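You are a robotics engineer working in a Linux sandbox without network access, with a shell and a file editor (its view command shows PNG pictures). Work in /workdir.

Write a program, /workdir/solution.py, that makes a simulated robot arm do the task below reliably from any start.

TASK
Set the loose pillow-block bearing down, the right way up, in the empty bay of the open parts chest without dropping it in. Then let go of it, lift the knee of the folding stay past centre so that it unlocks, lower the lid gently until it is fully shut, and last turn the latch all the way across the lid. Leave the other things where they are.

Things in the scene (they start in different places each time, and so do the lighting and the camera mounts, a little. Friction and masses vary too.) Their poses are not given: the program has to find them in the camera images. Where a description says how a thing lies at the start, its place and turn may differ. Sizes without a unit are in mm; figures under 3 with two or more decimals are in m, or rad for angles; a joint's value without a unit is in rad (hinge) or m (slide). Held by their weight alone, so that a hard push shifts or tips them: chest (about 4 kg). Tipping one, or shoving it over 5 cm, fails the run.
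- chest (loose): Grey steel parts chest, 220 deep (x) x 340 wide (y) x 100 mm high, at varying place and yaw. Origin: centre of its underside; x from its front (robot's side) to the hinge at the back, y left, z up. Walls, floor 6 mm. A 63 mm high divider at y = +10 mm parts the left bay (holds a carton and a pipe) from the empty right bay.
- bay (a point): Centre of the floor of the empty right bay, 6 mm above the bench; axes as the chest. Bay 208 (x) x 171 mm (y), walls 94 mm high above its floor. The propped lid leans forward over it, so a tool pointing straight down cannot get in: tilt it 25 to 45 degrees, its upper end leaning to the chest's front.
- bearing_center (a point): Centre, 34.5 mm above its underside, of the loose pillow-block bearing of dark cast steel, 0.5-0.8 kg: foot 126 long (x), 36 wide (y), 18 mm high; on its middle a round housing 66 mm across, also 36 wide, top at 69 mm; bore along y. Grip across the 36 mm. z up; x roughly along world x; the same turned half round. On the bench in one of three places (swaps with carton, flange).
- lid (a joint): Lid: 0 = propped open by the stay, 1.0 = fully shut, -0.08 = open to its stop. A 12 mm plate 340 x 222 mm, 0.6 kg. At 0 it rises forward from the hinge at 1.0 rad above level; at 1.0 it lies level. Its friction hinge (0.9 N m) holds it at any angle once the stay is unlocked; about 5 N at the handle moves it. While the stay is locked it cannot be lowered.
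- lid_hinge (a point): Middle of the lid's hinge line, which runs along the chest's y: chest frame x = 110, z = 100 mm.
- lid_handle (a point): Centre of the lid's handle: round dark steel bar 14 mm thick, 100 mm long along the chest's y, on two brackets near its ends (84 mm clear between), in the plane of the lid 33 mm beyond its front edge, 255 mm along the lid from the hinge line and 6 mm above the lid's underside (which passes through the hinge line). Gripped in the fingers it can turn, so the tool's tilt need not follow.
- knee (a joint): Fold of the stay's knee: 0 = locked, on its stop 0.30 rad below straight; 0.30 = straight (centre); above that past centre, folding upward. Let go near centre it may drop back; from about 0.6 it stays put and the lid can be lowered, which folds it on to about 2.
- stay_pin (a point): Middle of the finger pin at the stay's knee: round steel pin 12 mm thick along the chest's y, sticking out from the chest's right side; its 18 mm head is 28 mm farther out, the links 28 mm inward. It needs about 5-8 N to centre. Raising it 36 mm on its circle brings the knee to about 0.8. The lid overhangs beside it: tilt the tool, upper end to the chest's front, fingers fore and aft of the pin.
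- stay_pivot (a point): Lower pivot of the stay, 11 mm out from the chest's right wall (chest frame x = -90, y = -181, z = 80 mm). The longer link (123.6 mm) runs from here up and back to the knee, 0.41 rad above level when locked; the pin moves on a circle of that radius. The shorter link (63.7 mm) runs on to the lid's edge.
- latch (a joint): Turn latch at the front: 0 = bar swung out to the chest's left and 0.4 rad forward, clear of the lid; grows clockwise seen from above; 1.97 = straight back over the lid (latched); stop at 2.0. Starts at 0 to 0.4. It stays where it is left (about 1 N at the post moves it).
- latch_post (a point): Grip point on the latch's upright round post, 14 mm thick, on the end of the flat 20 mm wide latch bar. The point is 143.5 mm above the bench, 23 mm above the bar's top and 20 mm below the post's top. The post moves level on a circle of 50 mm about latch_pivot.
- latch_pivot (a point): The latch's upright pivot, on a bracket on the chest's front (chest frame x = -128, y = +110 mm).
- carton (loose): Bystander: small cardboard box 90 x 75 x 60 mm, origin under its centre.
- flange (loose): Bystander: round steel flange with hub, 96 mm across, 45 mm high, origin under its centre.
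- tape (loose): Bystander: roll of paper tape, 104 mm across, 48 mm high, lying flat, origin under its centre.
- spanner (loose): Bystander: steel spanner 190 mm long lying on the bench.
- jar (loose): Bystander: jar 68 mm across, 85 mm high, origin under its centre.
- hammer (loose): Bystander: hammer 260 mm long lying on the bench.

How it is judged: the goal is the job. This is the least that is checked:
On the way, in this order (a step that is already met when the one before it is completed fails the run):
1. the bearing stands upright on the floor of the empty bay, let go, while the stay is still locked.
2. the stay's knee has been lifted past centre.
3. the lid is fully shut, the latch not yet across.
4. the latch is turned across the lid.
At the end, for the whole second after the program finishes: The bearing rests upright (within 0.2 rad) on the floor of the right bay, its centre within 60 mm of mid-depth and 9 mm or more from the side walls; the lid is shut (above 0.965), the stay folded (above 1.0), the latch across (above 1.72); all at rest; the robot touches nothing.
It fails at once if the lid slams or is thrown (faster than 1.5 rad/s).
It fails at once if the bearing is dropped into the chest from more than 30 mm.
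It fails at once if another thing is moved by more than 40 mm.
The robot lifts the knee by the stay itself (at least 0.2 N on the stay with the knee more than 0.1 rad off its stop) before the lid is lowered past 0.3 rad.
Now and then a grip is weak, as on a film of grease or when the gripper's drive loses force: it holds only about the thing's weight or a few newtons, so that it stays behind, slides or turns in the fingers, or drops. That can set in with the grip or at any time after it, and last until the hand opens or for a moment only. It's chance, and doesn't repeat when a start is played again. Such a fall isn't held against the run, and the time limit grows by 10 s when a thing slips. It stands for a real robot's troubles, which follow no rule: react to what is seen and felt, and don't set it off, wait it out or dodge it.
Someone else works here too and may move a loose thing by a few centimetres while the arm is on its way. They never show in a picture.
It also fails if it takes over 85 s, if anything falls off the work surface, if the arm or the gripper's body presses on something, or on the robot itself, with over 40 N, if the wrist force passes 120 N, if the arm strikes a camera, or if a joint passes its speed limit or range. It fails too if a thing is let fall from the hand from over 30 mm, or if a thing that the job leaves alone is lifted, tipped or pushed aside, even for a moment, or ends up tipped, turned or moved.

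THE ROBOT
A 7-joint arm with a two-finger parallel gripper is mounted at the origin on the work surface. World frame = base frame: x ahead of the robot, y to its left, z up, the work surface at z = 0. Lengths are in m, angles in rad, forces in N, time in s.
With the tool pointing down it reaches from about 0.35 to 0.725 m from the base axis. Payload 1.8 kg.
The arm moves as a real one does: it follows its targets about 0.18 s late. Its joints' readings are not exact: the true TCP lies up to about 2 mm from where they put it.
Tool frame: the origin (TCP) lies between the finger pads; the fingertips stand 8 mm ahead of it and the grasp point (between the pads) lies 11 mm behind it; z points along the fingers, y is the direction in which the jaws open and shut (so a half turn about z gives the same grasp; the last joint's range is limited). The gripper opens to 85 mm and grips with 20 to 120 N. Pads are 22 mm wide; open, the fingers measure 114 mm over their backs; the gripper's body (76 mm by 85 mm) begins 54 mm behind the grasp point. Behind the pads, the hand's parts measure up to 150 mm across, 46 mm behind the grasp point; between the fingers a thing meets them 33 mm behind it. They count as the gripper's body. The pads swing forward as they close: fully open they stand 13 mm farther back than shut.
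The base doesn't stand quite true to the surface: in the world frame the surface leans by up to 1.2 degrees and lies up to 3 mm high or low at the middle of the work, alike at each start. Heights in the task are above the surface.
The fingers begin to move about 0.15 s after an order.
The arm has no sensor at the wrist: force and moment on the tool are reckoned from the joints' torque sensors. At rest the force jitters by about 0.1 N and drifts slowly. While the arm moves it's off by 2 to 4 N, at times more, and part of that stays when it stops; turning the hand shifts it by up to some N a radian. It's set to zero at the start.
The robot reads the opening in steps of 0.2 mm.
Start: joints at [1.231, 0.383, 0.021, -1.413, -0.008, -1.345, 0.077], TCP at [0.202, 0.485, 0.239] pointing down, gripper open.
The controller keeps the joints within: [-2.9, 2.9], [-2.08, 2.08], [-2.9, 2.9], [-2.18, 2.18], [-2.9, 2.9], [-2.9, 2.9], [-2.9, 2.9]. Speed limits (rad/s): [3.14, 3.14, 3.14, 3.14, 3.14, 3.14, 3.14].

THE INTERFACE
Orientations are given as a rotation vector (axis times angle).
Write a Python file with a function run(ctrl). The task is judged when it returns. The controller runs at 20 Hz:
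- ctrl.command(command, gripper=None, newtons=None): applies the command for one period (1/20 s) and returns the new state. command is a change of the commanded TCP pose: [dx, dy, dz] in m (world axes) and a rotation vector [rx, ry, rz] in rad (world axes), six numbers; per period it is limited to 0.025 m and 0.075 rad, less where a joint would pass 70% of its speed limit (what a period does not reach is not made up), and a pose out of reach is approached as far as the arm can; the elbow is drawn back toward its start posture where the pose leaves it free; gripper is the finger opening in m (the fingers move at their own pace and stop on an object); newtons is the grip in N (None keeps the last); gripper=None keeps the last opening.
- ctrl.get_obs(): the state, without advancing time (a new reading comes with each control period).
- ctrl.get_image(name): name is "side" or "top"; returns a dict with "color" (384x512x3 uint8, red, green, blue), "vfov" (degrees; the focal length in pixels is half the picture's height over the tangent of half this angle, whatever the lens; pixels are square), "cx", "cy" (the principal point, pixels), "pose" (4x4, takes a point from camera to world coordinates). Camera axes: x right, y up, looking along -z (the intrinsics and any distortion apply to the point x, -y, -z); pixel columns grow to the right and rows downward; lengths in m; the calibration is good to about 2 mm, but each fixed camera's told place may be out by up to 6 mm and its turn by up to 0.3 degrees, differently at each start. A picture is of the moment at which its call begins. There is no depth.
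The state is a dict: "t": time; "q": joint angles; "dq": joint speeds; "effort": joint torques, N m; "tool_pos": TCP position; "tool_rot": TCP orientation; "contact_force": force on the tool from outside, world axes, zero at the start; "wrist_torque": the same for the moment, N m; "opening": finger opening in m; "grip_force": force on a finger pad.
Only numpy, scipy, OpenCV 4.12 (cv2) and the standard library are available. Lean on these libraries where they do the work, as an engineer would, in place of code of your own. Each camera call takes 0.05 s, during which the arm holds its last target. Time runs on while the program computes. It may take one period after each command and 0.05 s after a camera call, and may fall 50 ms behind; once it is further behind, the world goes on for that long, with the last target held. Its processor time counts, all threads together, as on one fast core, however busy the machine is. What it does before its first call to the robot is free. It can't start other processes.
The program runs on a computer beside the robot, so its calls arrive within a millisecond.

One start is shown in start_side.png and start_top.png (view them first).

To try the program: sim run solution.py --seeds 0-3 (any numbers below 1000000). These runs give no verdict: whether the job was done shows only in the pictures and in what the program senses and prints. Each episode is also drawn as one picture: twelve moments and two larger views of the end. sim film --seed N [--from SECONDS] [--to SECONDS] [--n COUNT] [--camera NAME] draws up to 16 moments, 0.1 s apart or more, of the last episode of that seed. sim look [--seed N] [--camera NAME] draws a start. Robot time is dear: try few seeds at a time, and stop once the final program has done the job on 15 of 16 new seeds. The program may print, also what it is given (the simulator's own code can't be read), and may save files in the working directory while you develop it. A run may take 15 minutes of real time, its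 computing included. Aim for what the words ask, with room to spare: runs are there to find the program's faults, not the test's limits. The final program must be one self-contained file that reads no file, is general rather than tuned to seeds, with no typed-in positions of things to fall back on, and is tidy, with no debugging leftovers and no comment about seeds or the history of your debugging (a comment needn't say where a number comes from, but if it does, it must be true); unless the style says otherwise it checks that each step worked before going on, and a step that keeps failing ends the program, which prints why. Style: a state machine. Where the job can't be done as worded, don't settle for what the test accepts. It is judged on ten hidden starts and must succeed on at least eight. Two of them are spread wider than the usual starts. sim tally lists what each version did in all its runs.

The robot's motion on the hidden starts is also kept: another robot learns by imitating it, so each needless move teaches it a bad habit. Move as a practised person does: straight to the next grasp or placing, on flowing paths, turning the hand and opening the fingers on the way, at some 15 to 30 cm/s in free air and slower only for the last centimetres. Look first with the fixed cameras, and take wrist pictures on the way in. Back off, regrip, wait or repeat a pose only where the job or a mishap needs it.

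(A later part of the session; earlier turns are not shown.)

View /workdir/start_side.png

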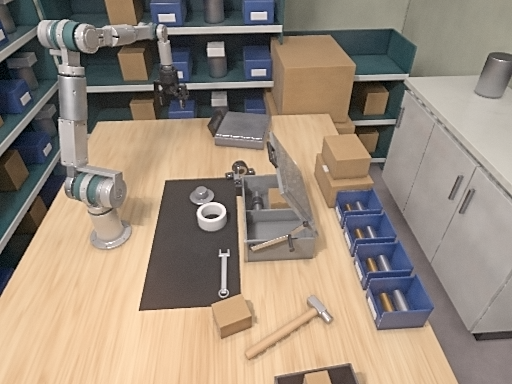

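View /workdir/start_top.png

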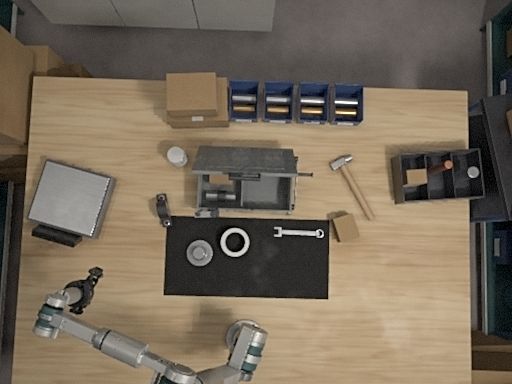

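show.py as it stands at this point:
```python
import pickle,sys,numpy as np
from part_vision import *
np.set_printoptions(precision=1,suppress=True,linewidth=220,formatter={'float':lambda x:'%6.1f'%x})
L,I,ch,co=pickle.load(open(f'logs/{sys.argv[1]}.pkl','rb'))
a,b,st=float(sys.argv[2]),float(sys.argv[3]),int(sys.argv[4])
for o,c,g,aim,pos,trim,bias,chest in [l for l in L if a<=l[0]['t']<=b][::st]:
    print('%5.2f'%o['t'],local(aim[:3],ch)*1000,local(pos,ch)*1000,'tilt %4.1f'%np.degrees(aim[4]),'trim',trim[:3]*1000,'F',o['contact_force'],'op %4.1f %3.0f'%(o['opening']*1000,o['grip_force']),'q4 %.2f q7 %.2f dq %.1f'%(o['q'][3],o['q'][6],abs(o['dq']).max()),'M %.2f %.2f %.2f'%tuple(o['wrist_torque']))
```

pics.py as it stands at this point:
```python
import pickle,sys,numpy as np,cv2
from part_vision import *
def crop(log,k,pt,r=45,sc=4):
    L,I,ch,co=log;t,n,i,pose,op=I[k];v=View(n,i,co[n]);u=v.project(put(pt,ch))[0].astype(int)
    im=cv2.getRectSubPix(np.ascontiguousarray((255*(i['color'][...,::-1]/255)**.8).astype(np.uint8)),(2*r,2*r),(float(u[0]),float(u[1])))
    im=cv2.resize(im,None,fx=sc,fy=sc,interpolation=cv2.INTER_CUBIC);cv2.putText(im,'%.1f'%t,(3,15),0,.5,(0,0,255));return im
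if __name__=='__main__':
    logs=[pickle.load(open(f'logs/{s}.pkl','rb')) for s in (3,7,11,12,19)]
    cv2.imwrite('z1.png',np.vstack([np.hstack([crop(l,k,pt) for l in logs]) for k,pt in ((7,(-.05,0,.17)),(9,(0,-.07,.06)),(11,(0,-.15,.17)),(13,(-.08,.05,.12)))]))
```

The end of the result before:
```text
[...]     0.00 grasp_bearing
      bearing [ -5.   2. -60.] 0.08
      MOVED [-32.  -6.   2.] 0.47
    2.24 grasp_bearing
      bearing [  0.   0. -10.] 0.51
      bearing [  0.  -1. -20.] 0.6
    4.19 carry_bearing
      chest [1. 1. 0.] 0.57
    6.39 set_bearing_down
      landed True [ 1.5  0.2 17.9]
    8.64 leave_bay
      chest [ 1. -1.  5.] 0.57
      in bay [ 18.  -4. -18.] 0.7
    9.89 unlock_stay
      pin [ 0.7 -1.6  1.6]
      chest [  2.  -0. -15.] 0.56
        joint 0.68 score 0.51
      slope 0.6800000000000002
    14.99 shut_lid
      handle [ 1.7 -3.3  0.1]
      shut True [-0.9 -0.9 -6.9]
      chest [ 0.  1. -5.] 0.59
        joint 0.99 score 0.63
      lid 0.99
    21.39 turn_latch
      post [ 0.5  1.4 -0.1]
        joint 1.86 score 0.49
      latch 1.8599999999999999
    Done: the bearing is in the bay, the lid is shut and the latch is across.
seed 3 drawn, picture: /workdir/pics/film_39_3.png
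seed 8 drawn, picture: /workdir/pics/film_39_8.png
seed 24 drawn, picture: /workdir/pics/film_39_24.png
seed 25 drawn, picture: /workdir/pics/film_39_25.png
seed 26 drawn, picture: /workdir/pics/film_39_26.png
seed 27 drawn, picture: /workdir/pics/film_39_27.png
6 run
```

```bash
cd /workdir; python3 show.py 27 1.8 8.8 2|cut -c1-150; echo; python3 show.py 26 10.8 14 2|cut -c1-150; echo;python3 show.py 27 22.4 26.4 2|cut -c1-150; sim film --seed 27 --from 2.6 --to 6 --n 12 --camera top
```

```text
 1.84 [-162.0  312.2  168.5] [-200.9  344.0  187.3] tilt  0.0 trim [  -0.7    0.4   -0.7] F [  -2.8   -0.3    0.4] op 58.1   0 q4 -1.60 q7 0.28 dq 0.4
 1.94 [-143.7  297.2  161.1] [-183.1  328.9  179.6] tilt  0.0 trim [  -0.8    0.5   -0.8] F [  -2.6   -0.6    0.5] op 58.1   0 q4 -1.60 q7 0.29 dq 0.4
 2.04 [-125.5  282.2  153.7] [-166.4  312.6  170.7] tilt  0.0 trim [  -0.8    0.7   -0.9] F [  -4.4   -1.4    0.5] op 58.1   0 q4 -1.60 q7 0.31 dq 0.4
 2.24 [-107.5  267.3  146.2] [-141.1  288.9  159.2] tilt  0.0 trim [  -0.8    0.9   -0.8] F [  -3.6   -1.2    0.2] op 58.1   0 q4 -1.58 q7 0.34 dq 0.2
 2.44 [-107.9  266.0  145.7] [-118.3  272.6  149.8] tilt  0.0 trim [  -0.7    1.1   -0.8] F [  -5.5   -0.7    0.1] op 58.1   0 q4 -1.57 q7 0.35 dq 0.1
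 2.54 [-110.1  259.3  143.2] [-110.5  267.8  146.5] tilt  0.0 trim [  -0.7    1.1   -0.8] F [  -4.8   -0.4    0.6] op 58.1   0 q4 -1.56 q7 0.36 dq 0.1
 2.64 [-113.5  248.6  136.7] [-108.3  265.6  146.3] tilt  0.0 trim [  -0.6    1.1   -0.8] F [  -2.8    0.6    1.6] op 58.1   0 q4 -1.57 q7 0.37 dq 0.2
 2.74 [-115.7  241.9  125.6] [-109.8  261.0  141.6] tilt  0.0 trim [  -0.6    1.0   -0.8] F [  -2.5    0.5    1.6] op 58.1   0 q4 -1.60 q7 0.38 dq 0.3
 2.84 [-116.1  240.6  111.7] [-112.6  252.3  135.0] tilt  0.0 trim [  -0.6    1.0   -0.7] F [  -1.4   -2.0    0.1] op 58.1   0 q4 -1.63 q7 0.39 dq 0.3
 2.99 [-116.1  240.6   97.3] [-115.8  245.2  126.1] tilt  0.0 trim [  -0.6    1.0   -0.6] F [  -1.9   -2.2    0.3] op 58.1   0 q4 -1.66 q7 0.40 dq 0.3
 3.14 [-116.1  240.6   83.4] [-116.7  241.4  106.4] tilt  0.0 trim [  -0.6    1.0   -0.6] F [  -3.4   -1.4    0.3] op 58.1   0 q4 -1.68 q7 0.40 dq 0.2
 3.24 [-116.1  240.6   72.0] [-116.3  241.1   97.4] tilt  0.0 trim [  -0.6    1.0   -0.7] F [  -3.5   -1.6    0.8] op 58.1   0 q4 -1.69 q7 0.40 dq 0.3
 3.34 [-116.1  240.6   63.8] [-116.7  241.3   85.7] tilt  0.0 trim [  -0.6    0.9   -0.7] F [  -3.8   -1.8   -0.3] op 58.1   0 q4 -1.70 q7 0.40 dq 0.3
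 3.44 [-116.1  240.6   57.5] [-116.8  241.1   74.6] tilt  0.0 trim [  -0.5    0.9   -0.6] F [  -4.2   -1.3    0.4] op 58.1   0 q4 -1.71 q7 0.40 dq 0.2
 3.54 [-116.1  240.6   53.4] [-116.9  241.2   65.8] tilt  0.0 trim [  -0.5    0.9   -0.6] F [  -4.9   -0.6    1.2] op 58.1   0 q4 -1.72 q7 0.40 dq 0.2
 3.64 [-116.1  240.6   52.1] [-116.9  241.2   59.2] tilt  0.0 trim [  -0.4    0.8   -0.6] F [  -4.9   -0.4    1.1] op 58.1   0 q4 -1.73 q7 0.41 dq 0.1
 3.74 [-116.1  240.6   52.0] [-116.8  241.0   54.9] tilt  0.0 trim [  -0.4    0.8   -0.6] F [  -4.6   -1.0    1.1] op 58.1   0 q4 -1.73 q7 0.41 dq 0.1
 3.84 [-116.1  240.6   52.0] [-116.7  241.0   52.9] tilt  0.0 trim [  -0.4    0.8   -0.6] F [  -4.9   -0.6    1.6] op 58.1   0 q4 -1.73 q7 0.41 dq 0.0
 3.94 [-116.1  240.6   52.0] [-116.5  240.9   52.1] tilt  0.0 trim [  -0.4    0.8   -0.6] F [  -5.0   -0.7    1.2] op 52.2   0 q4 -1.74 q7 0.41 dq 0.0
 4.04 [-116.1  240.6   52.0] [-116.6  240.9   51.4] tilt  0.0 trim [  -0.4    0.8   -0.6] F [  -5.2   -1.4    3.3] op 37.3   1 q4 -1.74 q7 0.42 dq 0.2
 4.14 [-116.1  240.6   52.0] [-115.9  239.7   51.5] tilt  0.0 trim [  -0.4    0.8   -0.6] F [  -7.3   -1.8   12.5] op 35.0  85 q4 -1.74 q7 0.42 dq 0.0
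 4.24 [-116.1  240.6   52.2] [-115.9  239.8   51.5] tilt  0.0 trim [  -0.4    0.8   -0.6] F [  -7.4   -2.2   10.1] op 35.0  85 q4 -1.74 q7 0.43 dq 0.0
 4.34 [-116.1  240.6   55.0] [-115.9  239.8   51.5] tilt  0.0 trim [  -0.4    0.8   -0.5] F [  -7.0   -2.0    8.5] op 35.0  85 q4 -1.74 q7 0.43 dq 0.0
 4.44 [-116.1  240.6   63.5] [-115.9  239.8   51.6] tilt  0.0 trim [  -0.4    0.9   -0.5] F [  -4.3   -2.0   -2.4] op 35.0  84 q4 -1.74 q7 0.43 dq 0.0
 4.54 [-116.1  240.6   76.5] [-116.5  240.7   52.0] tilt  0.0 trim [  -0.4    0.9   -0.3] F [  -3.6    0.2   -7.3] op 35.0  83 q4 -1.74 q7 0.43 dq 0.2
 4.64 [-116.1  240.6   90.5] [-121.9  241.7   58.2] tilt  0.0 trim [  -0.2    0.8   -0.1] F [  -6.4   -1.7   -7.8] op 35.0  83 q4 -1.74 q7 0.44 dq 0.3
 4.74 [-116.0  240.5  104.6] [-122.1  240.7   70.9] tilt  0.1 trim [   0.2    0.8    0.1] F [  -4.6   -1.4   -8.8] op 35.0  83 q4 -1.72 q7 0.44 dq 0.2
 4.84 [-115.0  239.7  120.5] [-117.0  241.0   86.1] tilt  0.9 trim [   0.3    0.8    0.1] F [  -3.2   -2.2   -7.4] op 35.0  83 q4 -1.71 q7 0.45 dq 0.3
 4.94 [-111.8  237.2  140.1] [-116.0  239.2  100.7] tilt  3.3 trim [   0.3    0.8    0.2] F [  -3.0   -2.2   -8.5] op 35.0  83 q4 -1.70 q7 0.46 dq 0.3
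 5.04 [-107.0  233.4  162.6] [-116.9  239.6  116.7] tilt  7.0 trim [   0.4    0.8    0.2] F [  -5.0   -2.3   -9.1] op 35.0  83 q4 -1.70 q7 0.47 dq 0.4
 5.14 [-101.7  229.3  185.8] [-113.4  238.9  136.7] tilt 11.0 trim [   0.4    0.7    0.2] F [  -2.7   -1.3   -7.6] op 35.0  83 q4 -1.70 q7 0.51 dq 0.5
 5.24 [ -96.6  224.9  208.7] [-106.8  235.9  160.1] tilt 14.9 trim [   0.4    0.7    0.1] F [  -3.5   -0.9   -7.1] op 35.0  83 q4 -1.71 q7 0.55 dq 0.5
 5.34 [ -92.3  216.6  227.2] [-102.9  232.0  182.4] tilt 18.1 trim [   0.4    0.6   -0.1] F [  -3.4   -0.1   -7.8] op 35.0  83 q4 -1.72 q7 0.59 dq 0.5
 5.44 [ -89.7  200.1  236.3] [ -98.9  228.1  204.2] tilt 19.7 trim [   0.4    0.4   -0.2] F [  -4.4   -1.5   -7.6] op 35.0  83 q4 -1.74 q7 0.63 dq 0.4
 5.54 [ -88.7  176.9  238.0] [ -96.2  222.5  222.1] tilt 20.0 trim [   0.5    0.2   -0.3] F [  -3.4    1.9   -6.1] op 35.0  83 q4 -1.75 q7 0.65 dq 0.3
 5.64 [ -87.9  152.3  238.0] [ -94.4  208.3  232.1] tilt 20.0 trim [   0.6   -0.1   -0.3] F [  -2.9    2.2   -5.9] op 35.0  83 q4 -1.78 q7 0.63 dq 0.3
 5.74 [ -87.1  127.7  238.0] [ -91.0  184.9  236.7] tilt 20.0 trim [   0.7   -0.3   -0.3] F [  -3.7   -0.6   -6.0] op 35.0  83 q4 -1.80 q7 0.58 dq 0.5
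 5.84 [ -86.3  103.1  238.0] [ -89.0  158.9  238.1] tilt 20.0 trim [   0.8   -0.4   -0.3] F [  -3.0   -0.6   -7.6] op 35.0  83 q4 -1.82 q7 0.53 dq 0.6
 5.94 [ -85.0   78.7  237.4] [ -87.2  132.0  238.6] tilt 20.0 trim [   0.8   -0.3   -0.3] F [  -1.9   -1.1   -5.6] op 35.0  83 q4 -1.83 q7 0.46 dq 0.7
 6.04 [ -81.2   55.6  233.9] [ -86.2  107.6  238.7] tilt 20.0 trim [   0.8   -0.2   -0.4] F [  -4.2   -0.3   -7.3] op 35.0  83 q4 -1.85 q7 0.39 dq 0.7
 6.14 [ -74.3   33.9  226.7] [ -84.6   83.9  237.7] tilt 20.0 trim [   0.8   -0.2   -0.4] F [  -3.6   -1.0   -5.7] op 35.0  83 q4 -1.85 q7 0.31 dq 0.8
 6.34 [ -66.0   12.9  217.9] [ -78.3   49.1  233.9] tilt 20.0 trim [   0.8   -0.0   -0.5] F [  -2.7   -1.5   -7.5] op 35.0  83 q4 -1.86 q7 0.18 dq 0.5
 6.44 [ -57.5   -8.0  209.0] [ -72.9   27.7  227.1] tilt 20.0 trim [   0.8    0.1   -0.6] F [  -4.0    0.5   -6.4] op 35.0  83 q4 -1.86 q7 0.13 dq 0.4
 6.54 [ -49.0  -28.9  200.1] [ -69.1   16.7  218.9] tilt 20.0 trim [   0.9   -0.0   -0.7] F [  -5.6    1.3   -7.4] op 35.0  83 q4 -1.85 q7 0.06 dq 0.7
 6.64 [ -40.6  -49.6  191.1] [ -62.6   -3.5  210.1] tilt 20.0 trim [   1.0   -0.1   -0.6] F [  -3.2    0.1   -6.7] op 35.0  83 q4 -1.84 q7 -0.01 dq 0.
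 6.74 [ -32.9  -66.3  181.0] [ -53.9  -25.9  202.0] tilt 20.0 trim [   1.2    0.0   -0.6] F [  -4.7   -2.1   -7.2] op 35.0  83 q4 -1.83 q7 -0.09 dq 0.
 6.84 [ -26.6  -74.5  168.7] [ -45.9  -48.1  193.1] tilt 20.0 trim [   1.3    0.2   -0.6] F [  -4.1   -1.3   -7.0] op 35.0  83 q4 -1.82 q7 -0.16 dq 0.
 6.94 [ -21.6  -76.0  155.3] [ -38.1  -64.1  183.1] tilt 20.0 trim [   1.5    0.4   -0.6] F [  -4.3   -1.3   -5.3] op 35.0  83 q4 -1.81 q7 -0.20 dq 0.
 7.04 [ -17.0  -76.0  142.1] [ -31.7  -73.9  171.4] tilt 20.0 trim [   1.6    0.6   -0.6] F [  -4.7   -1.0   -4.8] op 35.0  83 q4 -1.81 q7 -0.23 dq 0.
 7.14 [ -12.5  -76.0  129.0] [ -24.8  -76.7  158.7] tilt 20.0 trim [   1.8    0.7   -0.6] F [  -3.7   -1.1   -5.8] op 35.0  83 q4 -1.81 q7 -0.24 dq 0.
 7.24 [  -8.0  -76.0  115.9] [ -17.2  -75.5  146.0] tilt 20.0 trim [   1.8    0.7   -0.6] F [  -4.0   -0.1   -6.2] op 35.0  83 q4 -1.81 q7 -0.24 dq 0.
 7.34 [  -3.7  -76.0  103.3] [ -10.2  -75.5  133.6] tilt 20.0 trim [   1.6    0.7   -0.7] F [  -4.0   -0.7   -5.4] op 35.0  83 q4 -1.81 q7 -0.25 dq 0.
 7.44 [  -1.0  -76.0   92.7] [  -5.3  -75.6  120.2] tilt 20.0 trim [   1.4    0.7   -0.7] F [  -5.3   -2.0   -6.4] op 35.0  83 q4 -1.81 q7 -0.25 dq 0.
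 7.54 [  -0.1  -76.0   84.6] [  -2.4  -75.3  106.6] tilt 20.0 trim [   1.4    0.7   -0.7] F [  -3.3   -0.4   -6.3] op 35.0  83 q4 -1.82 q7 -0.26 dq 0.
 7.64 [   0.0  -76.0   77.8] [  -0.1  -75.5   95.5] tilt 20.0 trim [   1.4    0.7   -0.7] F [  -2.6   -0.5   -7.0] op 35.0  83 q4 -1.82 q7 -0.26 dq 0.
 7.74 [   0.0  -76.0   71.4] [   1.0  -75.6   86.7] tilt 20.0 trim [   1.4    0.7   -0.7] F [  -3.7   -1.2   -6.5] op 35.0  83 q4 -1.83 q7 -0.26 dq 0.
 7.84 [   0.0  -76.0   66.4] [   1.4  -75.7   79.3] tilt 20.0 trim [   1.4    0.7   -0.7] F [  -4.3   -0.7    1.7] op 35.0  84 q4 -1.84 q7 -0.26 dq 0.
 7.94 [   1.5  -75.7   75.8] [   2.9  -76.5   75.7] tilt 20.0 trim [   1.4    0.7   -0.7] F [  -5.4   -1.0   13.2] op 35.0  85 q4 -1.84 q7 -0.25 dq 0.
 8.04 [   1.4  -75.7   74.8] [   4.4  -77.2   75.7] tilt 20.0 trim [   1.4    0.7   -0.7] F [  -5.5   -0.9   12.8] op 35.0  85 q4 -1.84 q7 -0.25 dq 0.
 8.14 [   1.3  -75.7   72.9] [   4.4  -77.0   75.7] tilt 20.0 trim [   1.4    0.7   -0.7] F [  -5.2   -1.6   12.6] op 35.0  85 q4 -1.83 q7 -0.25 dq 0.
 8.24 [   1.1  -75.8   70.6] [   4.5  -77.0   75.7] tilt 20.0 trim [   1.4    0.7   -0.7] F [  -6.3   -1.5   14.4] op 35.0  85 q4 -1.83 q7 -0.24 dq 0.
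 8.34 [   0.9  -75.8   68.2] [   4.7  -77.1   75.5] tilt 20.0 trim [   1.4    0.7   -0.7] F [  -8.9   -1.0   16.5] op 35.0  86 q4 -1.83 q7 -0.24 dq 0.
 8.44 [   4.9  -77.1   75.5] [   5.9  -77.4   75.7] tilt 20.0 trim [   1.4    0.7   -0.7] F [  -6.9   -1.6   15.6] op 35.0  86 q4 -1.83 q7 -0.24 dq 0.
 8.54 [   4.9  -77.1   75.5] [   6.4  -77.7   75.8] tilt 20.0 trim [   1.4    0.7   -0.7] F [  -3.7   -3.3   -0.1] op 41.0   0 q4 -1.83 q7 -0.24 dq 0.
 8.64 [   4.9  -77.1   75.5] [   5.4  -77.2   74.6] tilt 20.0 trim [   1.4    0.7   -0.7] F [  -4.0   -3.2    0.7] op 55.7   0 q4 -1.83 q7 -0.24 dq 0.
 8.74 [   4.5  -77.1   76.5] [   5.9  -77.2   75.0] tilt 20.0 trim [   1.4    0.7   -0.7] F [  -4.2   -3.0    0.2] op 57.9   0 q4 -1.83 q7 -0.24 dq 0.

10.82 [ -44.5 -211.2  187.5] [ -56.1 -187.6  185.3] tilt 37.6 trim [   1.7    1.7   -0.9] F [  -0.1    2.1   -1.5] op 36.0   0 q4 -1.85 q7 0.19 dq 0.5
10.92 [ -31.8 -216.5  182.9] [ -53.4 -199.1  186.1] tilt 37.9 trim [   1.9    1.7   -0.8] F [  -1.1    1.3    0.1] op 36.0   0 q4 -1.83 q7 0.24 dq 0.5
11.02 [ -14.4 -218.1  174.9] [ -47.4 -209.0  185.3] tilt 38.0 trim [   2.1    1.7   -0.7] F [  -1.5    2.7    0.7] op 36.0   0 q4 -1.80 q7 0.28 dq 0.3
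11.12 [   0.7 -217.8  165.4] [ -35.7 -215.1  181.4] tilt 38.0 trim [   2.2    1.8   -0.6] F [   0.0    1.2    0.5] op 36.0   0 q4 -1.77 q7 0.31 dq 0.3
11.22 [  11.1 -216.2  154.9] [ -20.7 -216.8  174.7] tilt 38.0 trim [   2.3    1.8   -0.6] F [   0.4    1.2   -0.2] op 36.0   0 q4 -1.74 q7 0.32 dq 0.3
11.32 [  18.6 -214.2  145.2] [  -6.3 -216.9  166.1] tilt 38.0 trim [   2.4    1.7   -0.5] F [   1.0    0.5   -1.5] op 36.0   0 q4 -1.72 q7 0.33 dq 0.3
11.42 [  24.1 -212.7  138.0] [   6.8 -214.9  156.8] tilt 38.0 trim [   2.4    1.7   -0.4] F [   0.5   -0.2   -1.7] op 36.0   0 q4 -1.71 q7 0.33 dq 0.2
11.52 [  27.7 -211.7  133.2] [  16.3 -212.9  147.4] tilt 38.0 trim [   2.4    1.6   -0.4] F [   0.1   -0.5   -0.8] op 36.0   0 q4 -1.70 q7 0.33 dq 0.2
11.62 [  29.9 -211.1  130.3] [  23.1 -211.6  139.9] tilt 38.0 trim [   2.4    1.5   -0.4] F [  -0.1    0.1   -0.4] op 36.0   0 q4 -1.70 q7 0.32 dq 0.2
11.72 [  30.6 -210.9  129.3] [  27.7 -210.7  134.6] tilt 38.0 trim [   2.3    1.4   -0.3] F [  -1.0    0.2   -0.3] op 36.0   0 q4 -1.70 q7 0.32 dq 0.1
11.82 [  30.6 -210.9  129.3] [  30.5 -210.1  131.5] tilt 38.0 trim [   2.2    1.4   -0.3] F [  -0.6   -0.1   -1.0] op 36.0   0 q4 -1.70 q7 0.33 dq 0.1
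11.92 [  30.6 -210.9  129.3] [  32.0 -210.0  130.2] tilt 38.0 trim [   2.2    1.3   -0.3] F [  -0.5   -0.2   -1.3] op 36.0   0 q4 -1.70 q7 0.33 dq 0.1
12.02 [  30.6 -210.9  129.3] [  32.9 -210.3  129.9] tilt 38.0 trim [   2.2    1.3   -0.3] F [  -0.3   -0.2   -1.1] op 30.1   0 q4 -1.70 q7 0.33 dq 0.1
12.12 [  30.6 -210.9  129.3] [  33.5 -210.5  129.6] tilt 38.0 trim [   2.2    1.3   -0.3] F [   0.8    1.2    2.7] op 15.2   1 q4 -1.70 q7 0.33 dq 0.2
12.22 [  30.6 -210.9  129.3] [  36.7 -210.5  131.6] tilt 38.0 trim [   2.2    1.3   -0.3] F [  -0.9    1.5    4.6] op 10.2  49 q4 -1.70 q7 0.33 dq 0.1
12.32 [  30.6 -210.9  129.3] [  36.7 -210.5  131.7] tilt 38.0 trim [   2.2    1.3   -0.3] F [  -0.4    1.7    3.3] op 10.2  49 q4 -1.70 q7 0.33 dq 0.1
12.42 [  30.3 -210.9  129.9] [  36.7 -210.5  131.7] tilt 38.0 trim [   2.2    1.3   -0.3] F [  -0.3    1.6    3.5] op 10.2  49 q4 -1.70 q7 0.34 dq 0.1
12.52 [  29.3 -210.9  132.2] [  36.7 -210.5  131.7] tilt 38.0 trim [   2.2    1.3   -0.3] F [   1.3    1.6    2.0] op 10.2  49 q4 -1.70 q7 0.34 dq 0.1
12.62 [  27.4 -211.0  136.0] [  36.6 -210.5  131.8] tilt 38.0 trim [   2.2    1.3   -0.3] F [   6.8   -2.0   -2.5] op 10.2  48 q4 -1.70 q7 0.35 dq 0.1
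12.72 [  25.2 -211.0  140.4] [  34.5 -210.5  132.1] tilt 38.0 trim [   2.2    1.3   -0.3] F [   6.4   -0.6   -5.0] op 10.2  48 q4 -1.71 q7 0.36 dq 0.1
12.82 [  22.8 -211.1  144.6] [  30.5 -210.6  132.7] tilt 38.0 trim [   2.2    1.3   -0.3] F [   4.4   -0.5   -8.2] op 10.2  48 q4 -1.71 q7 0.38 dq 0.1
12.92 [  20.1 -211.1  148.8] [  26.8 -210.7  135.8] tilt 38.0 trim [   2.2    1.3   -0.3] F [   3.3   -1.4   -9.0] op 10.2  49 q4 -1.72 q7 0.39 dq 0.1
13.02 [  17.3 -211.2  152.9] [  24.2 -210.8  141.0] tilt 38.0 trim [   2.2    1.3   -0.3] F [   1.6   -0.4   -8.6] op 10.2  49 q4 -1.72 q7 0.39 dq 0.1
13.12 [  14.5 -211.2  156.5] [  21.2 -210.9  146.4] tilt 38.0 trim [   2.2    1.3   -0.3] F [   2.0   -0.2   -7.7] op 10.2  48 q4 -1.73 q7 0.40 dq 0.1
13.22 [  12.6 -211.3  158.9] [  18.7 -210.9  150.7] tilt 38.0 trim [   2.2    1.3   -0.3] F [   2.1    0.1   -7.6] op 10.1  48 q4 -1.73 q7 0.41 dq 0.1
13.32 [  12.0 -211.3  159.6] [  16.2 -211.0  154.3] tilt 38.0 trim [   2.2    1.3   -0.3] F [   2.0   -0.1  -10.1] op 10.1  48 q4 -1.73 q7 0.41 dq 0.1
13.42 [  12.0 -211.3  159.7] [  14.4 -211.0  156.7] tilt 38.0 trim [   2.2    1.3   -0.3] F [   1.7   -0.4   -8.6] op 10.1  49 q4 -1.74 q7 0.42 dq 0.0
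13.52 [  12.0 -211.3  159.7] [  13.5 -211.0  158.0] tilt 38.0 trim [   2.2    1.3   -0.3] F [   2.1   -0.5   -9.5] op 10.1  48 q4 -1.74 q7 0.42 dq 0.0
13.62 [  12.0 -211.3  159.7] [  13.7 -209.8  160.5] tilt 38.0 trim [   2.2    1.3   -0.3] F [   1.2    0.2   -0.6] op 23.5   0 q4 -1.74 q7 0.43 dq 0.1
13.72 [  11.9 -211.3  159.8] [  14.8 -207.6  161.9] tilt 38.0 trim [   2.2    1.3   -0.3] F [   0.0    1.0   -2.1] op 29.9   0 q4 -1.74 q7 0.43 dq 0.1
13.82 [  10.3 -211.8  161.9] [  16.0 -206.5  162.1] tilt 38.0 trim [   2.0    1.1   -0.5] F [   0.5    1.1   -2.2] op 29.9   0 q4 -1.74 q7 0.43 dq 0.1
13.92 [   5.5 -213.1  168.3] [  15.2 -206.8  161.6] tilt 38.0 trim [   1.7    0.9   -0.6] F [   1.0    1.2   -2.7] op 29.9   0 q4 -1.74 q7 0.43 dq 0.1

22.44 [-144.7  157.1  157.7] [-142.0  158.3  180.0] tilt  0.0 trim [   0.9   -0.1   -0.1] F [  -5.4   -1.4    0.5] op 36.0   0 q4 -1.83 q7 1.11 dq 0.3
22.54 [-144.7  157.1  152.8] [-142.5  156.8  169.0] tilt  0.0 trim [   0.8   -0.1   -0.1] F [  -5.6   -0.3    0.3] op 36.0   0 q4 -1.84 q7 1.11 dq 0.2
22.64 [-144.7  157.1  150.4] [-142.3  154.4  160.8] tilt  0.0 trim [   0.6   -0.0   -0.1] F [  -6.2   -0.6   -1.0] op 36.0   0 q4 -1.85 q7 1.11 dq 0.1
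22.74 [-144.7  157.1  150.0] [-143.3  154.9  155.2] tilt  0.0 trim [   0.6    0.1   -0.1] F [  -6.5   -0.5   -0.1] op 36.0   0 q4 -1.86 q7 1.10 dq 0.1
22.84 [-144.7  157.1  150.0] [-144.1  156.6  152.1] tilt  0.0 trim [   0.5    0.2   -0.2] F [  -6.0   -0.5   -0.2] op 36.0   0 q4 -1.86 q7 1.10 dq 0.1
22.94 [-144.7  157.1  150.0] [-143.9  156.4  151.0] tilt  0.0 trim [   0.5    0.2   -0.2] F [  -5.7   -0.4   -0.5] op 36.0   0 q4 -1.86 q7 1.10 dq 0.1
23.04 [-144.7  157.1  150.0] [-144.2  156.8  150.4] tilt  0.0 trim [   0.5    0.2   -0.2] F [  -5.7   -0.6   -0.6] op 22.7   0 q4 -1.86 q7 1.10 dq 0.1
23.14 [-144.7  157.1  150.0] [-144.7  156.1  150.1] tilt  0.0 trim [   0.5    0.2   -0.2] F [  -4.8   -0.3    1.7] op 13.3  24 q4 -1.86 q7 1.10 dq 0.1
23.24 [-144.7  157.1  150.0] [-145.0  155.7  150.1] tilt  0.0 trim [   0.5    0.2   -0.2] F [  -4.8   -0.4    3.8] op 13.3  24 q4 -1.86 q7 1.10 dq 0.1
23.34 [-144.6  157.2  150.1] [-145.0  155.7  150.0] tilt  0.0 trim [   0.5    0.2   -0.2] F [  -4.6   -0.1    5.2] op 13.3  24 q4 -1.86 q7 1.09 dq 0.1
23.44 [-143.4  157.5  150.2] [-145.0  155.7  150.0] tilt  0.0 trim [   0.5    0.2   -0.2] F [  -5.1   -0.2    5.6] op 13.3  24 q4 -1.86 q7 1.09 dq 0.1
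23.54 [-140.3  158.3  150.3] [-144.8  155.8  150.0] tilt  0.0 trim [   0.5    0.2   -0.2] F [  -6.3   -0.5    5.6] op 13.3  24 q4 -1.86 q7 1.11 dq 0.2
23.64 [-135.7  159.2  150.5] [-143.5  156.2  150.0] tilt  0.0 trim [   0.5    0.2   -0.2] F [  -6.8   -1.0    4.0] op 13.3  24 q4 -1.85 q7 1.14 dq 0.5
23.74 [-130.7  159.8  150.5] [-140.8  157.0  150.0] tilt  0.0 trim [   0.5    0.2   -0.2] F [  -7.0   -0.9    3.4] op 13.3  24 q4 -1.83 q7 1.21 dq 0.7
23.84 [-125.8  159.8  150.6] [-136.9  157.9  150.1] tilt  0.0 trim [   0.5    0.2   -0.2] F [  -6.9   -0.1    4.4] op 13.3  24 q4 -1.82 q7 1.29 dq 0.8
23.94 [-120.8  159.3  150.7] [-132.4  158.6  150.1] tilt  0.0 trim [   0.5    0.2   -0.2] F [  -8.1   -0.3    5.0] op 13.3  24 q4 -1.80 q7 1.37 dq 0.9
24.04 [-115.9  158.3  150.8] [-127.6  158.8  150.1] tilt  0.0 trim [   0.5    0.2   -0.2] F [  -9.7    0.4    5.3] op 13.3  24 q4 -1.79 q7 1.46 dq 0.9
24.14 [-111.1  156.9  151.0] [-122.8  158.5  150.1] tilt  0.0 trim [   0.5    0.2   -0.2] F [ -10.2    0.9    5.3] op 13.3  24 q4 -1.77 q7 1.55 dq 0.9
24.24 [-106.5  155.0  151.1] [-118.0  157.7  150.1] tilt  0.0 trim [   0.5    0.2   -0.2] F [  -8.7    0.3    4.3] op 13.3  24 q4 -1.75 q7 1.63 dq 0.9
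24.34 [-102.2  152.6  151.2] [-113.3  156.5  150.1] tilt  0.0 trim [   0.5    0.2   -0.2] F [  -7.9    2.0    4.3] op 13.3  24 q4 -1.74 q7 1.72 dq 0.8
24.44 [ -98.0  149.8  151.2] [-108.8  154.9  150.1] tilt  0.0 trim [   0.5    0.2   -0.2] F [  -7.2    1.8    2.5] op 13.3  24 q4 -1.72 q7 1.80 dq 0.8
24.54 [ -94.2  146.6  151.3] [-104.4  152.7  150.1] tilt  0.0 trim [   0.5    0.2   -0.2] F [  -7.5    2.1    2.9] op 13.3  24 q4 -1.71 q7 1.88 dq 0.8
24.64 [ -90.7  143.1  151.3] [-100.2  150.2  150.1] tilt  0.0 trim [   0.5    0.2   -0.2] F [  -8.2    3.6    3.5] op 13.3  24 q4 -1.70 q7 1.97 dq 0.8
24.74 [ -87.6  139.2  151.3] [ -96.3  147.2  150.1] tilt  0.0 trim [   0.5    0.2   -0.2] F [  -7.1    3.3    2.4] op 13.3  24 q4 -1.69 q7 2.05 dq 0.8
24.84 [ -84.9  135.0  151.4] [ -92.8  143.9  150.1] tilt  0.0 trim [   0.5    0.2   -0.2] F [  -7.4    3.9    3.6] op 13.3  24 q4 -1.68 q7 2.13 dq 0.8
24.94 [ -82.6  130.6  151.4] [ -89.6  140.3  150.1] tilt  0.0 trim [   0.5    0.2   -0.2] F [  -6.7    4.2    3.6] op 13.3  24 q4 -1.67 q7 2.22 dq 0.8
25.04 [ -80.8  126.0  151.5] [ -86.7  136.3  150.1] tilt  0.0 trim [   0.5    0.2   -0.2] F [  -5.7    6.2    3.6] op 13.3  23 q4 -1.66 q7 2.30 dq 0.8
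25.14 [ -79.4  121.2  151.5] [ -84.3  132.0  150.1] tilt  0.0 trim [   0.5    0.2   -0.2] F [  -5.8    6.5    3.6] op 13.3  23 q4 -1.66 q7 2.38 dq 0.8
25.24 [ -78.5  116.3  151.5] [ -82.3  127.6  150.1] tilt  0.0 trim [   0.5    0.2   -0.2] F [  -6.1    5.7    2.4] op 13.3  23 q4 -1.65 q7 2.46 dq 0.8
25.34 [ -78.1  112.4  151.5] [ -80.8  122.9  150.1] tilt  0.0 trim [   0.5    0.2   -0.2] F [  -5.6    6.2    3.0] op 13.3  23 q4 -1.65 q7 2.55 dq 0.8
25.44 [ -78.0  110.4  151.6] [ -79.7  118.3  150.1] tilt  0.0 trim [   0.5    0.2   -0.2] F [  -5.2    5.5    3.7] op 13.3  23 q4 -1.65 q7 2.62 dq 0.6
25.54 [ -78.0  110.1  151.6] [ -79.2  114.6  150.1] tilt  0.0 trim [   0.5    0.2   -0.2] F [  -5.0    5.4    2.4] op 13.3  23 q4 -1.65 q7 2.67 dq 0.4
25.64 [ -78.0  110.1  151.6] [ -79.1  112.4  150.1] tilt  0.0 trim [   0.5    0.2   -0.2] F [  -5.0    5.5    1.7] op 13.3  23 q4 -1.65 q7 2.70 dq 0.2
25.74 [ -78.0  110.1  151.6] [ -79.0  111.5  150.2] tilt  0.0 trim [   0.5    0.2   -0.2] F [  -4.9    4.5   -0.3] op 13.3  23 q4 -1.65 q7 2.71 dq 0.1
25.84 [ -78.0  110.1  151.6] [ -79.0  111.3  150.2] tilt  0.0 trim [   0.5    0.2   -0.2] F [  -5.0    4.1   -1.5] op 13.3  23 q4 -1.65 q7 2.71 dq 0.0
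25.94 [ -78.0  110.1  151.6] [ -79.0  110.6  150.5] tilt  0.0 trim [   0.5    0.2   -0.2] F [  -5.0    4.4   -0.1] op 26.6   0 q4 -1.64 q7 2.72 dq 0.0
26.04 [ -78.0  110.1  152.6] [ -77.8  109.0  150.9] tilt  0.0 trim [   0.5    0.2   -0.1] F [  -5.5    4.1    0.1] op 29.9   0 q4 -1.64 q7 2.72 dq 0.0
26.14 [ -78.0  110.1  158.1] [ -77.8  109.5  150.7] tilt  0.0 trim [   0.5    0.2   -0.1] F [  -5.6    3.6   -0.3] op 29.9   0 q4 -1.64 q7 2.72 dq 0.0
26.24 [ -78.0  110.1  169.3] [ -78.0  109.6  151.8] tilt  0.0 trim [   0.5    0.3   -0.0] F [  -6.0    3.3   -0.2] op 29.9   0 q4 -1.64 q7 2.72 dq 0.1
26.34 [ -78.0  110.1  183.1] [ -77.9  109.7  157.7] tilt  0.0 trim [   0.5    0.3    0.0] F [  -6.8    3.9   -0.9] op 29.9   0 q4 -1.63 q7 2.72 dq 0.2
picture: /workdir/pics/part_0_27.png
```

View /workdir/pics/part_0_27.png

```bash
cd /workdir; cat > t3.py <<'E'
from pics import *
import io,contextlib
def ov(log,k,pt,P,r=32,sc=7):
    L,I,ch,co=log;im=crop(log,k,pt,r,sc);t,n,i,pose,op=I[k];v=View(n,i,co[n]);u=v.project(put(pt,ch))[0].astype(int)
    for q in (v.project(put(P,ch))-u+r)*sc-.5: cv2.circle(im,tuple(np.round(q).astype(int)),1,(0,0,255),-1)
    return im
logs={s:pickle.load(open(f'logs/{s}.pkl','rb')) for s in (3,24,26,27)}
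r1=[ov(l,-1,(-.09,.11,.13),latch_outline(1.97)[0]) for l in logs.values()]
r2=[ov(l,-2,(-.09,.11,.13),latch_outline(1.97)[0]) for l in logs.values()]
l=logs[26];l=(l[0],l[1],l[0][50][7],l[3]);print(l[2],logs[26][2],[round(i[0],1) for i in l[1]])
r3=[ov(l,k,(0,-.18,.13),np.vstack([stay_outline(a)[0],chest_outline(lid_for(a),.02)[0]]),56,4) for k,a in ((1,.41),(9,.41),(11,.62),(15,.7))]
cv2.imwrite('z1.png',np.vstack([np.hstack(r) for r in (r1,r2,r3)]))
E
python3 t3.py
```

View /workdir/z1.png

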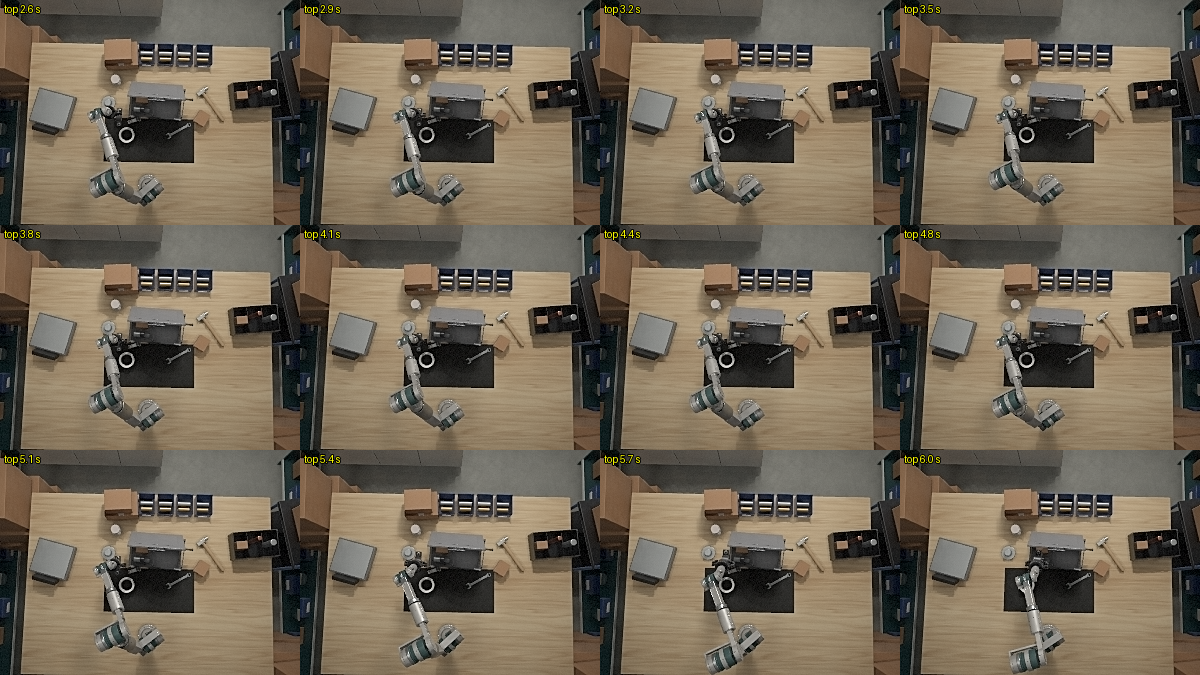

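```text
[ 0.56710363 -0.05101281 -0.08824626] [ 0.56410363 -0.05026281 -0.10824626] [0.0, 0.1, 2.0, 2.1, 2.6, 2.7, 6.1, 6.2, 9.7, 9.8, 14.8, 14.9, 15.2, 15.2, 19.4, 19.5, 25.8, 25.9, 31.3, 31.3]
```

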